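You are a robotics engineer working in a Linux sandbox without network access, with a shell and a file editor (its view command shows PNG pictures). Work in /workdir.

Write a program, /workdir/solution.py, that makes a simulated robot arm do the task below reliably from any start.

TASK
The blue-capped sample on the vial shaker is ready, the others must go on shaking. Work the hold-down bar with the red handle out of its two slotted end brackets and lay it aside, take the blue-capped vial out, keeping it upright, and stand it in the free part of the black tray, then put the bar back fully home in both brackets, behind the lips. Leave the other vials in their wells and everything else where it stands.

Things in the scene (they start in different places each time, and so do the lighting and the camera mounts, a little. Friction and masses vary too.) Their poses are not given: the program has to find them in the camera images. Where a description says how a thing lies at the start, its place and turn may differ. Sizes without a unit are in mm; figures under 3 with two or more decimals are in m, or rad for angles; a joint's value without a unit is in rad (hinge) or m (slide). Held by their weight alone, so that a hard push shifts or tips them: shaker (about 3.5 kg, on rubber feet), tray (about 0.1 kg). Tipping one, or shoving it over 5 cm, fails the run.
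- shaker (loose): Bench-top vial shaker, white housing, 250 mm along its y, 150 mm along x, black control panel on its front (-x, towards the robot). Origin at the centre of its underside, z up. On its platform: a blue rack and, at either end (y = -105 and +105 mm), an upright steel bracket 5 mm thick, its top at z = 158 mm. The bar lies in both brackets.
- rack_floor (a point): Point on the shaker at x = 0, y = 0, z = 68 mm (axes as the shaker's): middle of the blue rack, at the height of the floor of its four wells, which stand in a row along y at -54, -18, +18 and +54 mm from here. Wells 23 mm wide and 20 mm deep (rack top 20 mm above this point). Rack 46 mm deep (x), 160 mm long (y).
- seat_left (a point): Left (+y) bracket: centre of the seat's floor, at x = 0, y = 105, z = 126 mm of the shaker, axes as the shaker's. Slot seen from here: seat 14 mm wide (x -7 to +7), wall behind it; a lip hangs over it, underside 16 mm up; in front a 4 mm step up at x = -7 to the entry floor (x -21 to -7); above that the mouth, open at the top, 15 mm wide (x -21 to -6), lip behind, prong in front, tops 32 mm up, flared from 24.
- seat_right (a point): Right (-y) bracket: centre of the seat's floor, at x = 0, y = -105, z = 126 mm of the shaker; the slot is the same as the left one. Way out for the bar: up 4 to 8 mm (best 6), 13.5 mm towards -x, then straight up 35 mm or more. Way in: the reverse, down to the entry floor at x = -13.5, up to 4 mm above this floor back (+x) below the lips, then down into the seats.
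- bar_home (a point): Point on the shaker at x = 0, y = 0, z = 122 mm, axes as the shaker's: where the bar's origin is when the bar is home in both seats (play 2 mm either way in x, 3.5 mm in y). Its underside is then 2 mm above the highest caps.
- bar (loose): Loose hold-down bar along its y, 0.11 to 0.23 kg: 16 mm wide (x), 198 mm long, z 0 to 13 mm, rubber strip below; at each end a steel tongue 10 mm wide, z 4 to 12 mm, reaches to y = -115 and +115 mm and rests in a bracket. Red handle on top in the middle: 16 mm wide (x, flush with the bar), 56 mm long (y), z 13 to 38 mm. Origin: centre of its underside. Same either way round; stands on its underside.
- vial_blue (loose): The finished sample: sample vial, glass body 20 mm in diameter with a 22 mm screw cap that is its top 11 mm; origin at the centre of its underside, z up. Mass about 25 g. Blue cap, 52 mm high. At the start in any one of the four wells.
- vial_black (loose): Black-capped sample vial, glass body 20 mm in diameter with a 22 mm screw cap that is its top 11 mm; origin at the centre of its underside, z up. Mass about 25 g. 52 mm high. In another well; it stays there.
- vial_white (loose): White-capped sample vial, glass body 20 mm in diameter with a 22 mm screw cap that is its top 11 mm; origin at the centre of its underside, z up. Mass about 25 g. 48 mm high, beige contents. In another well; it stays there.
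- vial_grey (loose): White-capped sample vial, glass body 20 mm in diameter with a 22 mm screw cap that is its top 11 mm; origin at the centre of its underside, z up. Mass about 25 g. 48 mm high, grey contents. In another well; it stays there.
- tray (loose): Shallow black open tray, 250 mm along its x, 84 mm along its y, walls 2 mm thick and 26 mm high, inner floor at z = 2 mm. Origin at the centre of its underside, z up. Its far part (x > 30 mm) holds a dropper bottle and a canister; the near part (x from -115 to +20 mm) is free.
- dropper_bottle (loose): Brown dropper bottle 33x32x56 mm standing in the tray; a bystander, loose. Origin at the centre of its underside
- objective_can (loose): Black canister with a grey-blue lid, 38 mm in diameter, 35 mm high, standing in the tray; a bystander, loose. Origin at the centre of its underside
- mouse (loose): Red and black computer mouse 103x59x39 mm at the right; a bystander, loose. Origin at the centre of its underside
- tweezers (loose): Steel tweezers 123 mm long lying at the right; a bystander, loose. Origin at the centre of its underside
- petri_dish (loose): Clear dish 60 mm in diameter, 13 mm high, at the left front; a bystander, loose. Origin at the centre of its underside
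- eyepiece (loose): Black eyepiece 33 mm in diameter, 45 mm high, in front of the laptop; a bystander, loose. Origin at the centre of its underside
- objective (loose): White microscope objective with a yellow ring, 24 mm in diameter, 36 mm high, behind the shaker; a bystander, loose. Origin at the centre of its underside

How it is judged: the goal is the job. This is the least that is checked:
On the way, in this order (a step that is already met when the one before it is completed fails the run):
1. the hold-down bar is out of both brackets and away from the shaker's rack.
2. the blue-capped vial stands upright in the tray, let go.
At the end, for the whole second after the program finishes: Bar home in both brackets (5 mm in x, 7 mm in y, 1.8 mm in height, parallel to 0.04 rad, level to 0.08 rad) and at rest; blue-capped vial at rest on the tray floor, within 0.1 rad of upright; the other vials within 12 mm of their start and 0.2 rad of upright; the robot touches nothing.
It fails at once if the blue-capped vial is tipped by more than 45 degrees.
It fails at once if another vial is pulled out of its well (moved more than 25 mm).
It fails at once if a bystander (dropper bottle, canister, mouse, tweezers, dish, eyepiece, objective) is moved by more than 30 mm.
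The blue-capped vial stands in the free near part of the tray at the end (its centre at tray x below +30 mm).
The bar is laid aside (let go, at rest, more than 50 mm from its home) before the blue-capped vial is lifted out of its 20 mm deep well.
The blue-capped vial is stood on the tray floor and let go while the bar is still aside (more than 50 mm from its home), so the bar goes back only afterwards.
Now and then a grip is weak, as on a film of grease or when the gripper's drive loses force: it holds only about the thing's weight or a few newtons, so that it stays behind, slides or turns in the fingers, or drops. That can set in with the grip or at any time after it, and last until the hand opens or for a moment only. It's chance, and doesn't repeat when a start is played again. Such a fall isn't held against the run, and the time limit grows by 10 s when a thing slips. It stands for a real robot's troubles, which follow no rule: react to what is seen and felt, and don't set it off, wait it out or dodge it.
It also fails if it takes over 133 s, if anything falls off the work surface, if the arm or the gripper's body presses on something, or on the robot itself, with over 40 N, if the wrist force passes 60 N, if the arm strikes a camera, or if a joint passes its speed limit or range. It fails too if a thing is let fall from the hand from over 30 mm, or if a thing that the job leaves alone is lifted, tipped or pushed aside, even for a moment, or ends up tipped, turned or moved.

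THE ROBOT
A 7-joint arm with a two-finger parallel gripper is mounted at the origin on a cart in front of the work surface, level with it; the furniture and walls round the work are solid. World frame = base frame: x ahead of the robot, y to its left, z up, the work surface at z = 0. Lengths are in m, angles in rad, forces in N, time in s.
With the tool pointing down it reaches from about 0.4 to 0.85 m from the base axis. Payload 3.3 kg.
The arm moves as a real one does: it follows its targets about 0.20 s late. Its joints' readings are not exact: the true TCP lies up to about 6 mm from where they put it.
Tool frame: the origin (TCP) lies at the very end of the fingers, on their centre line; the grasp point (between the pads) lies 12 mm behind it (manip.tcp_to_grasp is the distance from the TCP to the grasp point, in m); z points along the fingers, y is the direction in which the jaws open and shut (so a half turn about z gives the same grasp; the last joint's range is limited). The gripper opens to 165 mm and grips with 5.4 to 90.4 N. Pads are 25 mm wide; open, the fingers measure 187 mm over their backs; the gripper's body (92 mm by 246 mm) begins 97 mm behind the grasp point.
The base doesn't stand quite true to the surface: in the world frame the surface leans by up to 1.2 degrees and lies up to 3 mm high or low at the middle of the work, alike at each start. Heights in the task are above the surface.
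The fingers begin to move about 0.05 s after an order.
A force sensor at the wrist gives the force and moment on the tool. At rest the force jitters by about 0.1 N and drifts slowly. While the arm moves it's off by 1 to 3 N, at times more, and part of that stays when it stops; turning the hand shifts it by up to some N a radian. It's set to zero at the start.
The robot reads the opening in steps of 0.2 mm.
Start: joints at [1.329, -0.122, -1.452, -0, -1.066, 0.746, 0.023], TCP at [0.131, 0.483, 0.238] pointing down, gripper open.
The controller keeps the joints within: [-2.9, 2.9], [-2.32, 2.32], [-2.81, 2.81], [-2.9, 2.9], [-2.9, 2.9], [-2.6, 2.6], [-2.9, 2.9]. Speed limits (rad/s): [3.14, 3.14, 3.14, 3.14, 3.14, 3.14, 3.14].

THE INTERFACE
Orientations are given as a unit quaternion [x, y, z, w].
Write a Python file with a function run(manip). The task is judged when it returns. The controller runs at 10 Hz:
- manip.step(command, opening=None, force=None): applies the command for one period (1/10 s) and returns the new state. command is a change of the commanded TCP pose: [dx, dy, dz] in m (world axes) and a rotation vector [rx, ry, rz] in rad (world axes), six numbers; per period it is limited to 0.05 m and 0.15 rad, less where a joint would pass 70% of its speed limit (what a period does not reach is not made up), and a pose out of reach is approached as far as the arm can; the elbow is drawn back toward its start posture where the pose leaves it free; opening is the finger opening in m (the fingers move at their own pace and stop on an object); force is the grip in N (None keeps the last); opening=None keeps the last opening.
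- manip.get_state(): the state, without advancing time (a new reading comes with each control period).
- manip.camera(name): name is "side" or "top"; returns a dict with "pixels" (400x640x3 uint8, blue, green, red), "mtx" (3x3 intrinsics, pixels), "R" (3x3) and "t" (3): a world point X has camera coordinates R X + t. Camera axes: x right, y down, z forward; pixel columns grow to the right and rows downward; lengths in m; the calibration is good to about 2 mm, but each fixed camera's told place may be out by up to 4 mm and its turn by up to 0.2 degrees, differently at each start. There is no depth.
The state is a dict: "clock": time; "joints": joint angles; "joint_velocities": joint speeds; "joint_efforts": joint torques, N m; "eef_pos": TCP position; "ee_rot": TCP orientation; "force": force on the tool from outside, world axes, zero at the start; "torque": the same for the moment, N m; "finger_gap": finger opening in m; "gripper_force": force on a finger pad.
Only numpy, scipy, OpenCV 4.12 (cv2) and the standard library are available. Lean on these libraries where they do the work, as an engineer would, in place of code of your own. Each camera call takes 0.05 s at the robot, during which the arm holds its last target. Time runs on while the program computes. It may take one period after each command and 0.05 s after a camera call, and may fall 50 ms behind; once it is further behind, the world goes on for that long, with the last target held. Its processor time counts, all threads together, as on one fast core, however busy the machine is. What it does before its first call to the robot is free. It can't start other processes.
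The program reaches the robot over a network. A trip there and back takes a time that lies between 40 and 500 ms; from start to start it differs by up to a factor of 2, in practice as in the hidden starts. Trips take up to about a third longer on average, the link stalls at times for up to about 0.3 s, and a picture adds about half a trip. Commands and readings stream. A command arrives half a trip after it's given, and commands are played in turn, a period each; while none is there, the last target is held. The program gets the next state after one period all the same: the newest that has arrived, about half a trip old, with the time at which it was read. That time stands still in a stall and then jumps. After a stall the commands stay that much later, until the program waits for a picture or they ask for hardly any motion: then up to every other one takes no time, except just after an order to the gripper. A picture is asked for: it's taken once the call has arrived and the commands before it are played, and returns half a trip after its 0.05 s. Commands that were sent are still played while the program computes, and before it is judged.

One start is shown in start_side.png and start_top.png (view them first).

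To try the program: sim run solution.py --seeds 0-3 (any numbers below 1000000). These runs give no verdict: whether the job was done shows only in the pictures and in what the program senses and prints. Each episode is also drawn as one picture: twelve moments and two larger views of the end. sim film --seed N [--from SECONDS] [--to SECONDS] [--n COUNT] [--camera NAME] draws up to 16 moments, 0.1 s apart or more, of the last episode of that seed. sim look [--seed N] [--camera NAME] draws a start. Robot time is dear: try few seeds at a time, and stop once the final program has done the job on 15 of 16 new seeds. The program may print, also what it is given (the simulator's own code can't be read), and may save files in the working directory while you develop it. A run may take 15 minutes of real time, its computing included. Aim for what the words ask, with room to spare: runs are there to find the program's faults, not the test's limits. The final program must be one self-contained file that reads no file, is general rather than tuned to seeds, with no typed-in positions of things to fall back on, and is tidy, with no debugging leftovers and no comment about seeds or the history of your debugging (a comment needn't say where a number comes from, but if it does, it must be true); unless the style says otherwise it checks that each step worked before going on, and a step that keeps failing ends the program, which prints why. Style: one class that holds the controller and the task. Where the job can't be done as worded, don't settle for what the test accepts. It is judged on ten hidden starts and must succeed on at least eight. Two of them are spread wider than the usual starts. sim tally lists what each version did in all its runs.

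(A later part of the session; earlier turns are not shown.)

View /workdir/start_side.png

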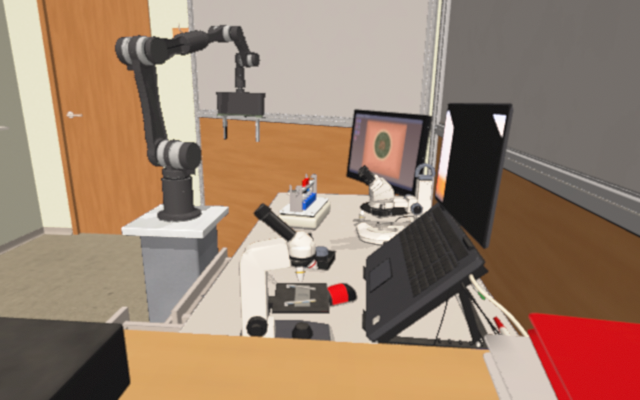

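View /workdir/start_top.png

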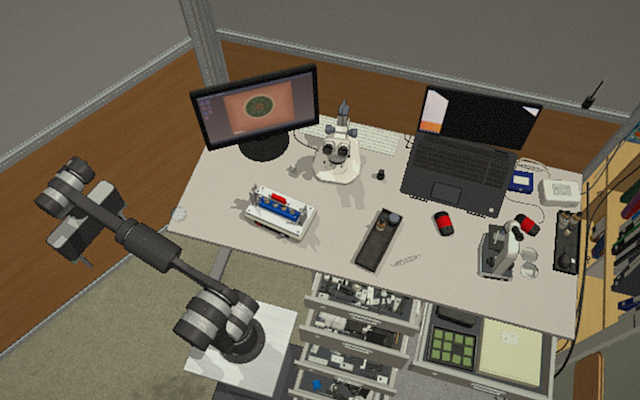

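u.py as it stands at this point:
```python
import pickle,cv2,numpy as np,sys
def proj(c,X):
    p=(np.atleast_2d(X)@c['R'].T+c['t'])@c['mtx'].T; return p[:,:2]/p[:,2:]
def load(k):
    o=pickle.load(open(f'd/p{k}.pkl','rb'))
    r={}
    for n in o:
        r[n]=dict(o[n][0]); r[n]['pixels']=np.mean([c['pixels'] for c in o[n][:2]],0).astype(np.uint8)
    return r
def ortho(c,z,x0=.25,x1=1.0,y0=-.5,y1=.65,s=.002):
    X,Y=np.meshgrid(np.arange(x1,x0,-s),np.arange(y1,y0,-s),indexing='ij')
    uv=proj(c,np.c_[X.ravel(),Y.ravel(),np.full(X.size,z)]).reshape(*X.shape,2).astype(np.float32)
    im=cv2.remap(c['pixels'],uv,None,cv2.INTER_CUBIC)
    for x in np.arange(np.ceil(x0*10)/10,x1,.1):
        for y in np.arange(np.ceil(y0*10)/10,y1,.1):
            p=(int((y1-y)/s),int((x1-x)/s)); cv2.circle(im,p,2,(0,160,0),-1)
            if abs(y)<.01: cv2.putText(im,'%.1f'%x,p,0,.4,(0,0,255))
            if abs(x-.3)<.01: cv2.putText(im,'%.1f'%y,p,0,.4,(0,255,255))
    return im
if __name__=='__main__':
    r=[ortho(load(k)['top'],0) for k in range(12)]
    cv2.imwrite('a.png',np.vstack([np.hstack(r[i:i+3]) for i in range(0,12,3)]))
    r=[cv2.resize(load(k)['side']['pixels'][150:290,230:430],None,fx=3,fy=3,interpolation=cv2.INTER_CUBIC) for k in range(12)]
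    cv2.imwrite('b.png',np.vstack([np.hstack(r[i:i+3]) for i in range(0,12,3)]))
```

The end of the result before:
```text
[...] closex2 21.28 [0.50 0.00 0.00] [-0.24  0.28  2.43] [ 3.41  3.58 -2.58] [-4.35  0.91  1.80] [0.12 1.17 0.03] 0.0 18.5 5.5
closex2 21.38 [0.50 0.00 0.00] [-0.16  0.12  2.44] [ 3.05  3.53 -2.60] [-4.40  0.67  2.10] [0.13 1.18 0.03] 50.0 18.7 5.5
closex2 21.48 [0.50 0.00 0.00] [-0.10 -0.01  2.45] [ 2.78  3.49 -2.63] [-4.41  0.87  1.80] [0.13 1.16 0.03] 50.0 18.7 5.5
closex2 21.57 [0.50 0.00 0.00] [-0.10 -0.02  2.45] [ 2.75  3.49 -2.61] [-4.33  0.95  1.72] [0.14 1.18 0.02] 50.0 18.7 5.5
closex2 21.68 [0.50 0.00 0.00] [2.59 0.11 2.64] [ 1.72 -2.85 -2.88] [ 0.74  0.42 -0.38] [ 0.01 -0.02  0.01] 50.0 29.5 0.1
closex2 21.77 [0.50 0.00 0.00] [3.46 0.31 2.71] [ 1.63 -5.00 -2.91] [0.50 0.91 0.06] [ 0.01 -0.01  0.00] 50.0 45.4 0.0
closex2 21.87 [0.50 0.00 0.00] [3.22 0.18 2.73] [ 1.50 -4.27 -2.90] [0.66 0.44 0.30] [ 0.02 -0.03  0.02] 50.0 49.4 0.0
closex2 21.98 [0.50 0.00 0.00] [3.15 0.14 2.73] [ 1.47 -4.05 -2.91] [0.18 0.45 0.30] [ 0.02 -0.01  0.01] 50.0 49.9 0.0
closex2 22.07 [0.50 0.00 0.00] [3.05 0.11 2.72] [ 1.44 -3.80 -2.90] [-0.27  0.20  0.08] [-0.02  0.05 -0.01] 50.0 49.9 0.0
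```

```bash
cd /workdir; cat > solution.py <<'E'
"""Take the blue-capped vial off the shaker: bar out, vial into the tray, bar back home.

The top camera finds things to within about a centimetre; the fingers and the wrist force
sensor find the rest. Robot poses are kept in the coordinates of the arm's own readings.
Lengths are in m, angles in rad, forces in N.
"""
import cv2
import numpy as np
from scipy.optimize import minimize
from scipy.spatial.transform import Rotation

DT = 0.1
UP = np.array([0.0, 0.0, 1.0])

# Shaker and bar (heights above the work surface unless they say otherwise)
SHAKER_HALF = (0.075, 0.125)
BAR_HOME_Z = 0.122
BAR_BODY_TOP = 0.013            # above the bar's underside
HANDLE_MID = 0.0255             # above the bar's underside
HANDLE_TOP = 0.038              # above the bar's underside
HANDLE_HALF_LENGTH = 0.028
BAR_WIDTH = 0.016
BAR_HALF_LENGTH = 0.115
BAR_END_PLAY = 0.0035
MOUTH_X = -0.0135
PRONG_X = -0.016                # the bar's x when its tongues touch the prongs
WALL_X = 0.002                  # the bar's x when its tongues touch the walls behind the seats
STEP_HEIGHT = 0.004
WELLS_Y = (-0.054, -0.018, 0.018, 0.054)
WELL_FLOOR_Z = 0.068

# Vial and tray
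VIAL_HEIGHT = 0.052
CAP_WIDTH = 0.022
TRAY_HALF = (0.125, 0.042)
TRAY_HEIGHT = 0.026
TRAY_FLOOR = 0.002
TRAY_SPOT_X = -0.045

# Hand
FINGER_HALF_WIDTH = 0.0125
BODY_HALF = (0.123, 0.046)
BAR_GRIP_Z = 0.019              # finger tips above the bar's underside
VIAL_GRIP_Z = 0.029             # finger tips above the vial's underside
LIGHT, MEDIUM, FIRM = 5.4, 15.0, 30.0
TRAVEL_Z = 0.205


class VialTask:
    def __init__(self, manip):
        self.manip = manip
        self.state = manip.get_state()
        self.history = [self.state]
        self.target = self.pos.copy()
        self.attitude = Rotation.from_quat(self.state["ee_rot"])
        self.opening, self.grip = None, None
        self.lag = 6
        self.quiet = 0

    # ------------------------------------------------------------------ geometry

    @staticmethod
    def axes(yaw):
        """The x and y axes of a level frame turned by yaw."""
        c, s = np.cos(yaw), np.sin(yaw)
        return np.array([c, s, 0.0]), np.array([-s, c, 0.0])

    @classmethod
    def at(cls, origin, yaw, x=0.0, y=0.0, z=0.0):
        """World coordinates of points given in a level frame."""
        ex, ey = cls.axes(yaw)
        return origin + np.multiply.outer(x, ex) + np.multiply.outer(y, ey) + np.multiply.outer(z, UP)

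    @classmethod
    def corners(cls, origin, yaw, half):
        return cls.at(origin, yaw, half[0] * np.array([1, 1, -1, -1]), half[1] * np.array([1, -1, -1, 1]))

    @classmethod
    def hand(cls, yaw):
        """Fingers down, jaws closing along the direction yaw."""
        jaws = -cls.axes(yaw)[0]
        return Rotation.from_matrix(np.column_stack([np.cross(jaws, -UP), jaws, -UP]))

    # ------------------------------------------------------------------ vision

    @staticmethod
    def project(view, points):
        p = (points @ view["R"].T + view["t"]) @ view["mtx"].T
        return p[..., :2] / p[..., 2:]

    @staticmethod
    def unproject(view, pixels, z):
        """Where the rays through the pixels meet the level z."""
        eye = -view["R"].T @ view["t"]
        rays = np.insert(pixels, 2, 1.0, axis=-1) @ np.linalg.inv(view["mtx"]).T @ view["R"]
        return eye + rays * (z - eye[2]) / rays[..., 2:]

    def rectify(self, view, origin, yaw, xs, ys, z):
        """The picture resampled on a level grid: rows along xs, columns along ys."""
        points = self.at(origin, yaw, *np.meshgrid(xs, ys, indexing="ij"), z)
        return cv2.remap(view["pixels"], self.project(view, points).astype(np.float32), None, cv2.INTER_CUBIC)

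    def picture(self, name="top"):
        view = dict(self.manip.camera(name))
        view["pixels"] = view["pixels"].astype(np.float32)
        return view

    @staticmethod
    def blobs(view, colour, least, most):
        """Pixel lists of the red or blue patches with an area between least and most."""
        b, g, r = cv2.split(view["pixels"])
        mask = (r - np.maximum(g, b) > 45) & (r > 1.8 * g) if colour == "red" else (b - r > 35) & (b > 1.4 * r)
        _, labels, stats, _ = cv2.connectedComponentsWithStats(mask.astype(np.uint8))
        found = []
        for i, (u, v, w, h, area) in enumerate(stats):
            if i and least <= area <= most:
                found.append(np.argwhere(labels[v:v + h, u:u + w] == i)[:, ::-1] + np.array([u, v], float))
        return found

    @staticmethod
    def across(points):
        """Direction of the short axis of a patch, pointing away from the robot."""
        v = np.linalg.eigh(np.cov(points[:, :2].T))[1][:, 0]
        return float(np.arctan(v[1] / v[0]))

    def find_shaker(self, view):
        """The shaker's origin and yaw, from the red handle above the blue rack."""
        handles = [self.unproject(view, p.mean(0), BAR_HOME_Z + HANDLE_MID) for p in self.blobs(view, "red", 25, 250)]
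        racks = [self.unproject(view, p, WELL_FLOOR_Z + 0.012) for p in self.blobs(view, "blue", 120, 900)]
        pairs = [(np.linalg.norm((h - r.mean(0))[:2]), h, r) for h in handles for r in racks]
        distance, handle, rack = min(pairs, key=lambda p: p[0], default=(np.inf, None, None))
        if distance > 0.035:
            raise RuntimeError("the shaker with its bar is not to be seen")
        origin = handle * [1, 1, 0]
        # The long edges of rack, bar and housing are sharpest when summed along the true y axis.
        xs, ys = np.arange(-0.095, 0.045, 0.001), np.arange(-0.085, 0.085, 0.002)
        yaws = self.across(rack) + np.arange(-0.08, 0.08, 0.004)
        sharp = np.array([np.square(np.diff(self.rectify(view, origin, a, xs, ys, 0.075).mean(1), axis=0)).sum()
                          for a in yaws])
        near = np.abs(yaws - yaws[sharp.argmax()]) < 0.018
        a, b, _ = np.polyfit(yaws[near], sharp[near], 2)
        return origin, -b / (2 * a)

    def find_tray(self, view):
        """The tray's origin and yaw: the dark rectangle of its size with bright bench all round."""
        step = 0.004
        xs, ys = np.arange(0.2, 0.95, step), np.arange(-0.65, 0.65, step)
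        grey = self.rectify(view, np.zeros(3), 0.0, xs, ys, TRAY_HEIGHT / 2).mean(2)
        bench = np.percentile(grey, 75)
        dark = np.clip((0.65 - grey / bench) / 0.25, 0, 1).astype(np.float32)
        gx, gy = np.meshgrid(*2 * [np.arange(-40, 41) * step], indexing="ij")

        def weights(x, y):
            out = np.maximum(np.abs(x) - TRAY_HALF[0], np.abs(y) - TRAY_HALF[1]) - 0.002
            inner, ring = (out < 0) & (out > -0.03), (out >= 0) & (out < 0.016)
            return (inner / inner.sum() - ring / ring.sum()).astype(np.float32)

        best = (0.0,)
        for yaw in np.arange(-0.9, 0.91, 0.06):
            c, s = np.cos(yaw), np.sin(yaw)
            score = cv2.filter2D(dark, -1, weights(c * gx + s * gy, c * gy - s * gx))
            i, j = np.unravel_index(score.argmax(), score.shape)
            best = max(best, (score[i, j], xs[i], ys[j], yaw))
        if best[0] < 0.5:
            raise RuntimeError("the tray is not to be seen")
        return np.array([best[1], best[2], 0.0]), best[3]

    def find_bench_edge(self, view):
        """The x of the bench's front edge: where the picture turns bench-bright."""
        xs, ys = np.arange(0.15, 0.6, 0.002), np.arange(self.tray[1], self.shaker[1] + 0.1, 0.004)
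        profile = np.median(self.rectify(view, np.zeros(3), 0.0, xs, ys, 0.0).mean(2), axis=1)
        rise = [profile[i:i + 8].min() - profile[i - 8:i].min() for i in range(8, len(xs) - 8)]
        return xs[8 + int(np.argmax(rise))]

    def choose_rest(self, edge):
        """A place and yaw for the bar on the bare bench between or before shaker and tray."""
        def clearance(points, origin, yaw, half):
            out = np.abs((points - origin) @ np.column_stack(self.axes(yaw))) - half
            return (np.linalg.norm(np.maximum(out, 0), axis=-1) + np.minimum(out.max(-1), 0)).min(-1)

        back = max(self.shaker[0], self.tray[0]) + SHAKER_HALF[0]
        spots = self.at(np.zeros(3), 0.0, *np.meshgrid(np.arange(edge, back, 0.01),
                                                       np.arange(self.tray[1], self.shaker[1], 0.01))).reshape(-1, 1, 3)
        spots = spots[np.linalg.norm(spots[:, 0], axis=1) > 0.4]
        along = np.linspace(-1, 1, 9)
        best = (-np.inf,)
        for turn in np.arange(-1.8, 1.81, 0.15):
            yaw = self.yaw + turn
            bar = self.at(spots, yaw, 0 * along, BAR_HALF_LENGTH * along)
            fingers = self.at(spots, yaw, np.array([-0.025, 0.025]))
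            low = np.concatenate([bar, fingers], axis=1)
            body = self.at(spots, yaw, BODY_HALF[0] * np.r_[along, along, -1, 1],
                           BODY_HALF[1] * np.r_[np.ones(9), -np.ones(9), 0, 0])
            margin = np.min([
                clearance(low, self.shaker, self.yaw, np.add(SHAKER_HALF, (0.012, 0))) - BAR_WIDTH / 2,
                clearance(low, self.tray, self.tray_yaw, TRAY_HALF) - BAR_WIDTH / 2,
                clearance(body, self.shaker, self.yaw, (0.03, 0.108)),
                low[..., 0].min(1) - edge + 0.01,
                back + 0.02 - np.maximum(low[..., 0].max(1), body[..., 0].max(1))], axis=0)
            score = np.minimum(margin, 0.04) - 0.004 * abs(turn) - 0.02 * np.linalg.norm(spots[:, 0] - self.shaker, axis=1)
            i = score.argmax()
            if score[i] > best[0]:
                best = (score[i], margin[i], spots[i, 0], yaw)
        self.margin = best[1]
        if best[1] < 0.005:
            raise RuntimeError("there is no room to lay the bar down")
        return best[2], best[3]
E
cat > t1.py <<'E'
from u import *
import solution as S,time
T=S.VialTask.__new__(S.VialTask);R=[]
for k in range(12):
    c=load(k)['top'];v=dict(c,pixels=c['pixels'].astype(np.float32));t=time.process_time()
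    T.shaker,T.yaw=T.find_shaker(v);T.tray,T.tray_yaw=T.find_tray(v);e=T.find_bench_edge(v);p,a=T.choose_rest(e)
    print(k,T.shaker.round(3),round(T.yaw,2),T.tray.round(3),round(T.tray_yaw,2),round(e,3),p.round(3),round(a-T.yaw,2),round(T.margin,3),round(time.process_time()-t,2))
    im=ortho(c,0)
    for o,y,h in [(T.shaker,T.yaw,S.SHAKER_HALF),(T.tray,T.tray_yaw,S.TRAY_HALF),(p,a,(.008,.115)),(p,a,S.BODY_HALF)]:
        q=T.corners(o,y,h);cv2.polylines(im,[np.c_[(.65-q[:,1])/.002,(1-q[:,0])/.002].astype(np.int32)],True,(255,0,255))
    R.append(im)
cv2.imwrite('a.png',np.vstack([np.hstack(R[i:i+3]) for i in range(0,12,3)]))
rng=np.random.default_rng(0);M=[]
for i in range(300):
    T.shaker=np.array([rng.uniform(.46,.61),rng.uniform(.02,.28),0]);T.yaw=rng.uniform(-.42,.42)
    T.tray=np.array([rng.uniform(.45,.59),rng.uniform(-.31,-.14),0]);T.tray_yaw=rng.uniform(-.4,.4)
    try:T.choose_rest(.322)
    except RuntimeError:pass
    M.append(np.r_[T.margin,T.shaker[:2],T.yaw,T.tray[:2],T.tray_yaw])
M=np.array(M);print(np.percentile(M[:,0],[1,5,10,25,50]).round(3));print(M[M[:,0].argsort()[:25]].round(3))
E
python3 t1.py
```

View /workdir/a.png

```text
0 [0.519 0.117 0.   ] 0.25 [ 0.496 -0.282  0.   ] 0.3 0.322 [ 0.412 -0.092  0.   ] -0.15 0.04 0.22
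1 [0.52  0.056 0.   ] -0.29 [ 0.54  -0.242  0.   ] 0.06 0.328 [ 0.368 -0.162  0.   ] 0.3 0.025 0.46
2 [0.489 0.174 0.   ] 0.05 [ 0.492 -0.258  0.   ] 0.12 0.324 [ 0.414 -0.068  0.   ] 0.45 0.036 0.47
3 [0.589 0.182 0.   ] -0.14 [ 0.468 -0.182  0.   ] -0.3 0.324 [0.384 0.178 0.   ] -0.0 0.045 0.5
4 [0.546 0.175 0.   ] -0.26 [ 0.504 -0.266  0.   ] -0.18 0.32 [ 0.4   -0.046  0.   ] 0.45 0.041 0.51
5 [0.557 0.158 0.   ] -0.25 [ 0.56  -0.242  0.   ] -0.24 0.33 [ 0.41  -0.102  0.   ] -0.0 0.04 0.51
6 [0.554 0.248 0.   ] -0.08 [ 0.528 -0.214  0.   ] -0.0 0.326 [0.396 0.066 0.   ] -0.0 0.04 0.51
7 [0.521 0.171 0.   ] -0.17 [ 0.552 -0.322  0.   ] -0.0 0.328 [ 0.458 -0.112  0.   ] -0.0 0.041 0.52
8 [0.523 0.133 0.   ] 0.16 [ 0.528 -0.254  0.   ] -0.0 0.324 [ 0.444 -0.114  0.   ] -1.05 0.041 0.48
9 [0.593 0.186 0.   ] 0.16 [ 0.528 -0.258  0.   ] -0.24 0.332 [0.402 0.152 0.   ] -0.0 0.041 0.53
10 [0.558 0.088 0.   ] -0.22 [ 0.488 -0.182  0.   ] 0.12 0.326 [ 0.456 -0.092  0.   ] -1.2 0.018 0.47
11 [0.494 0.087 0.   ] -0.28 [ 0.468 -0.306  0.   ] -0.24 0.316 [ 0.456 -0.186  0.   ] 1.35 0.033 0.48
[-0.005  0.006  0.017  0.035  0.04 ]
[[-0.019  0.471  0.027 -0.239  0.469 -0.175 -0.279]
 [-0.014  0.478  0.04   0.029  0.473 -0.173 -0.382]
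 [-0.009  0.477  0.029  0.023  0.485 -0.201 -0.163]
 [-0.005  0.533  0.05  -0.392  0.499 -0.168 -0.024]
 [-0.003  0.517  0.083 -0.173  0.509 -0.146 -0.033]
 [-0.002  0.511  0.023  0.363  0.495 -0.167  0.37 ]
 [-0.001  0.508  0.034  0.417  0.509 -0.195 -0.172]
 [-0.     0.506  0.08   0.127  0.487 -0.163 -0.183]
 [-0.     0.462  0.056  0.259  0.497 -0.215 -0.356]
 [ 0.002  0.543  0.065 -0.096  0.491 -0.146  0.116]
 [ 0.002  0.497  0.097 -0.07   0.501 -0.15   0.118]
 [ 0.003  0.465  0.055  0.28   0.546 -0.143  0.205]
 [ 0.004  0.467  0.089 -0.364  0.456 -0.216 -0.253]
 [ 0.005  0.473  0.104  0.359  0.516 -0.158 -0.032]
 [ 0.006  0.538  0.131 -0.386  0.477 -0.149 -0.27 ]
 [ 0.006  0.472  0.048  0.298  0.5   -0.213  0.003]
 [ 0.006  0.481  0.07  -0.407  0.546 -0.142 -0.327]
 [ 0.007  0.554  0.04   0.227  0.467 -0.194 -0.078]
 [ 0.008  0.53   0.114  0.02   0.454 -0.149 -0.231]
 [ 0.008  0.507  0.118 -0.005  0.516 -0.17  -0.261]
 [ 0.009  0.541  0.039 -0.128  0.529 -0.144  0.227]
 [ 0.009  0.5    0.116  0.292  0.45  -0.159 -0.132]
 [ 0.009  0.543  0.027 -0.246  0.513 -0.221 -0.3  ]
 [ 0.012  0.556  0.09  -0.386  0.452 -0.172  0.33 ]
 [ 0.013  0.461  0.126 -0.055  0.525 -0.194 -0.277]]
```

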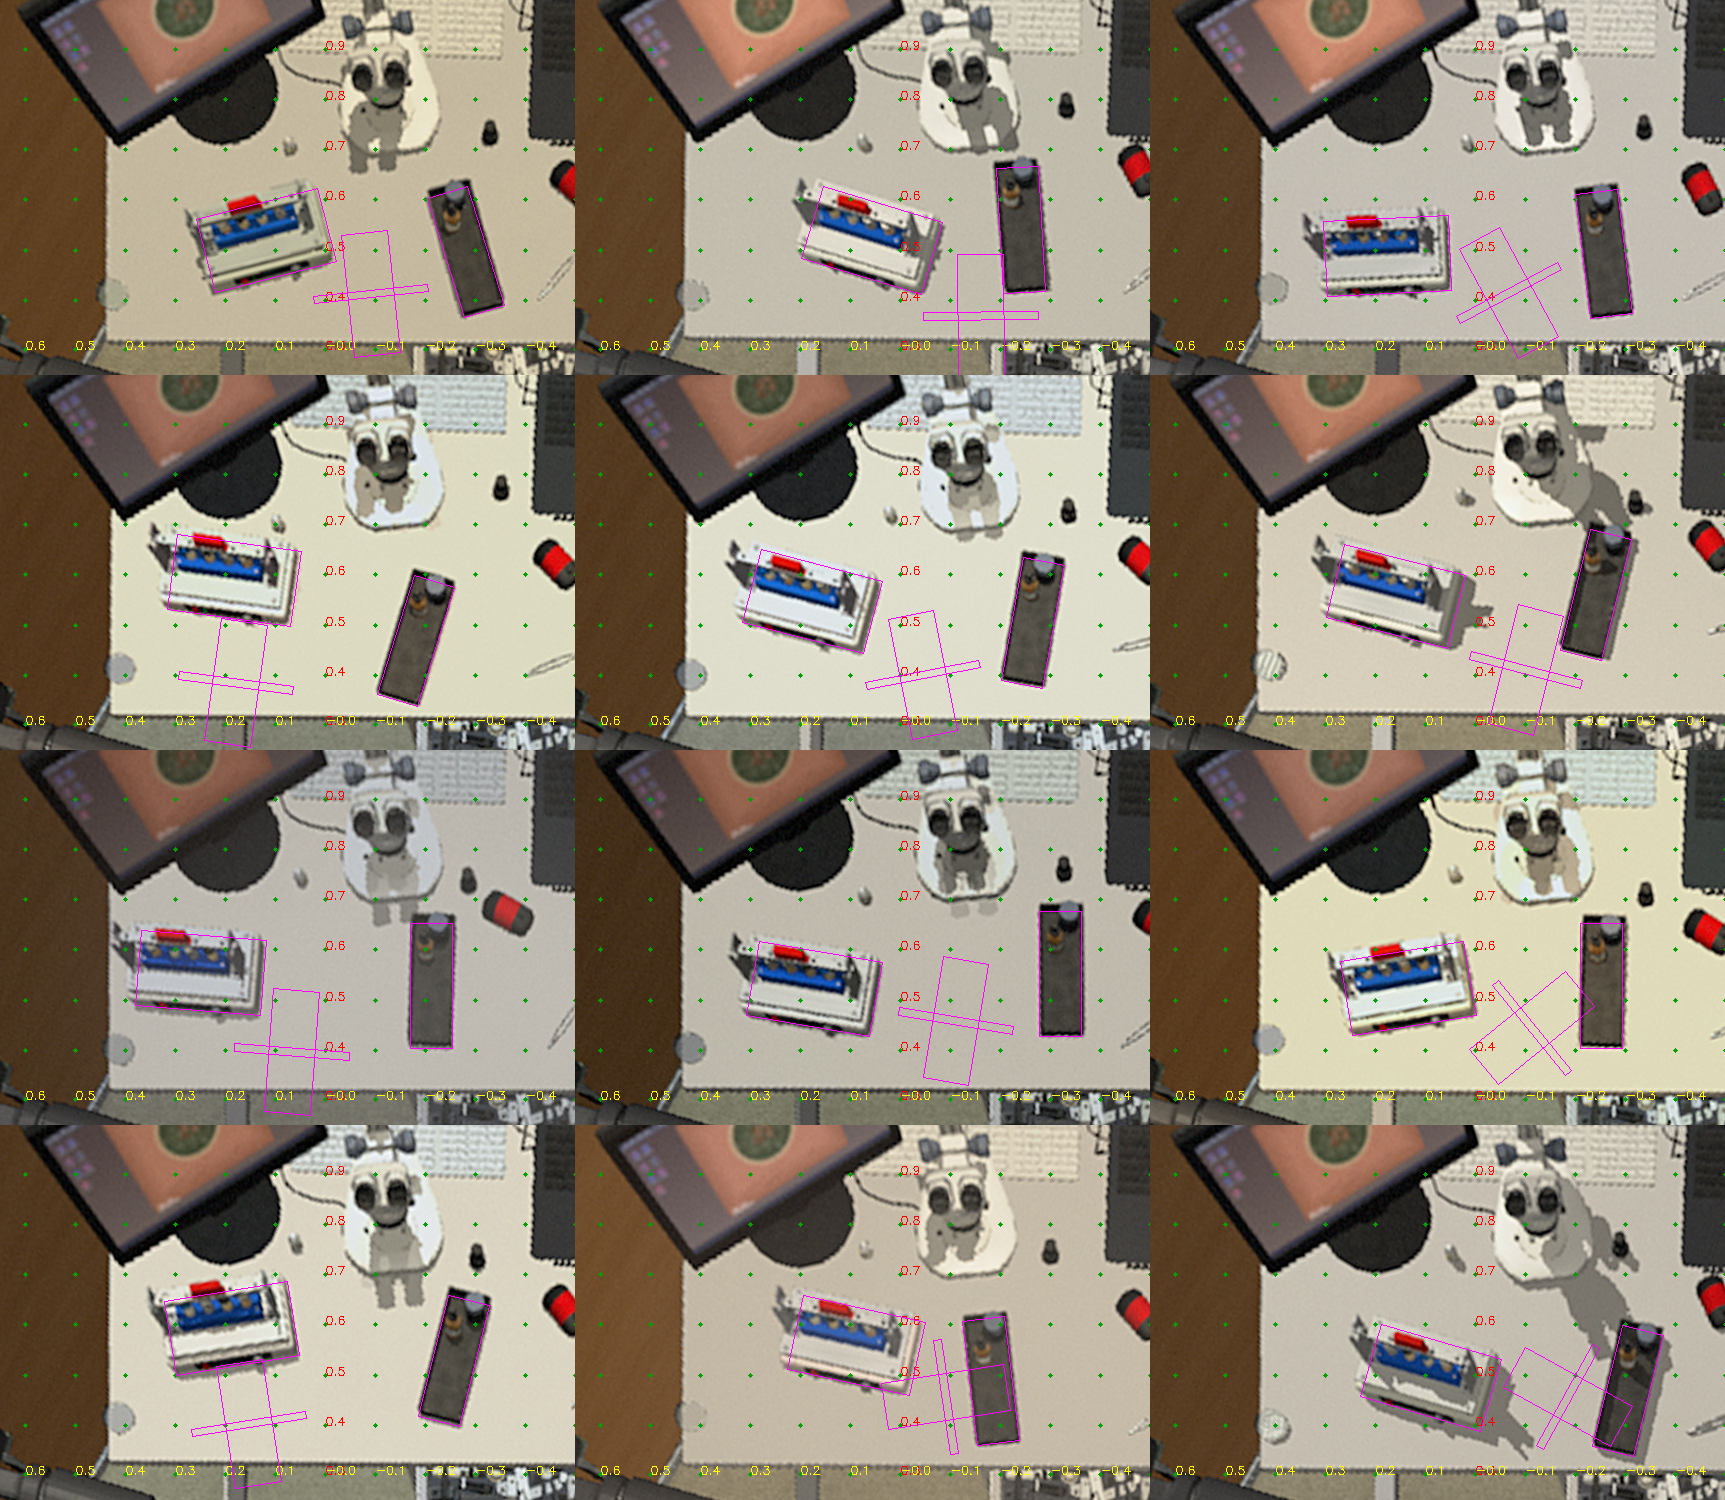

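```bash
cd /workdir; python3 - <<'E'
import pickle,numpy as np
L,h,a,ims=pickle.load(open('log.pkl','rb'))
for l in L[0:50:6]: print(l['joints'].round(2),l['eef_pos'].round(3),np.arctan2(l['eef_pos'][1],l['eef_pos'][0]).round(2))
import cv2
cv2.imwrite('a.png',np.hstack([cv2.resize(ims[0]['pixels'][20:260,150:390],None,fx=4,fy=4,interpolation=cv2.INTER_CUBIC),cv2.resize(ims[1]['pixels'][120:360,160:400],None,fx=4,fy=4,interpolation=cv2.INTER_CUBIC)]))
E
```

View /workdir/a.png

```text
[ 1.33 -0.12 -1.45  0.   -1.07  0.74  0.02] [0.129 0.482 0.236] 1.31
[ 1.31 -0.14 -1.47  0.   -1.07  0.74  0.  ] [0.139 0.473 0.238] 1.29
[ 1.12 -0.24 -1.55 -0.   -1.12  0.72 -0.18] [0.207 0.401 0.237] 1.09
[ 0.8  -0.31 -1.61 -0.   -1.14  0.7  -0.49] [0.303 0.295 0.235] 0.77
[ 0.44 -0.26 -1.57 -0.   -1.12  0.71 -0.85] [0.407 0.177 0.232] 0.41
[ 0.19 -0.12 -1.47  0.   -1.06  0.74 -1.09] [0.493 0.082 0.23 ] 0.16
[ 0.13 -0.07 -1.43  0.   -1.04  0.74 -1.15] [0.522 0.057 0.228] 0.11
[ 0.13 -0.07 -1.51  0.   -1.02  0.68 -1.15] [0.521 0.056 0.183] 0.11
[ 0.13 -0.07 -1.51  0.   -1.02  0.67 -1.15] [0.521 0.056 0.18 ] 0.11
```

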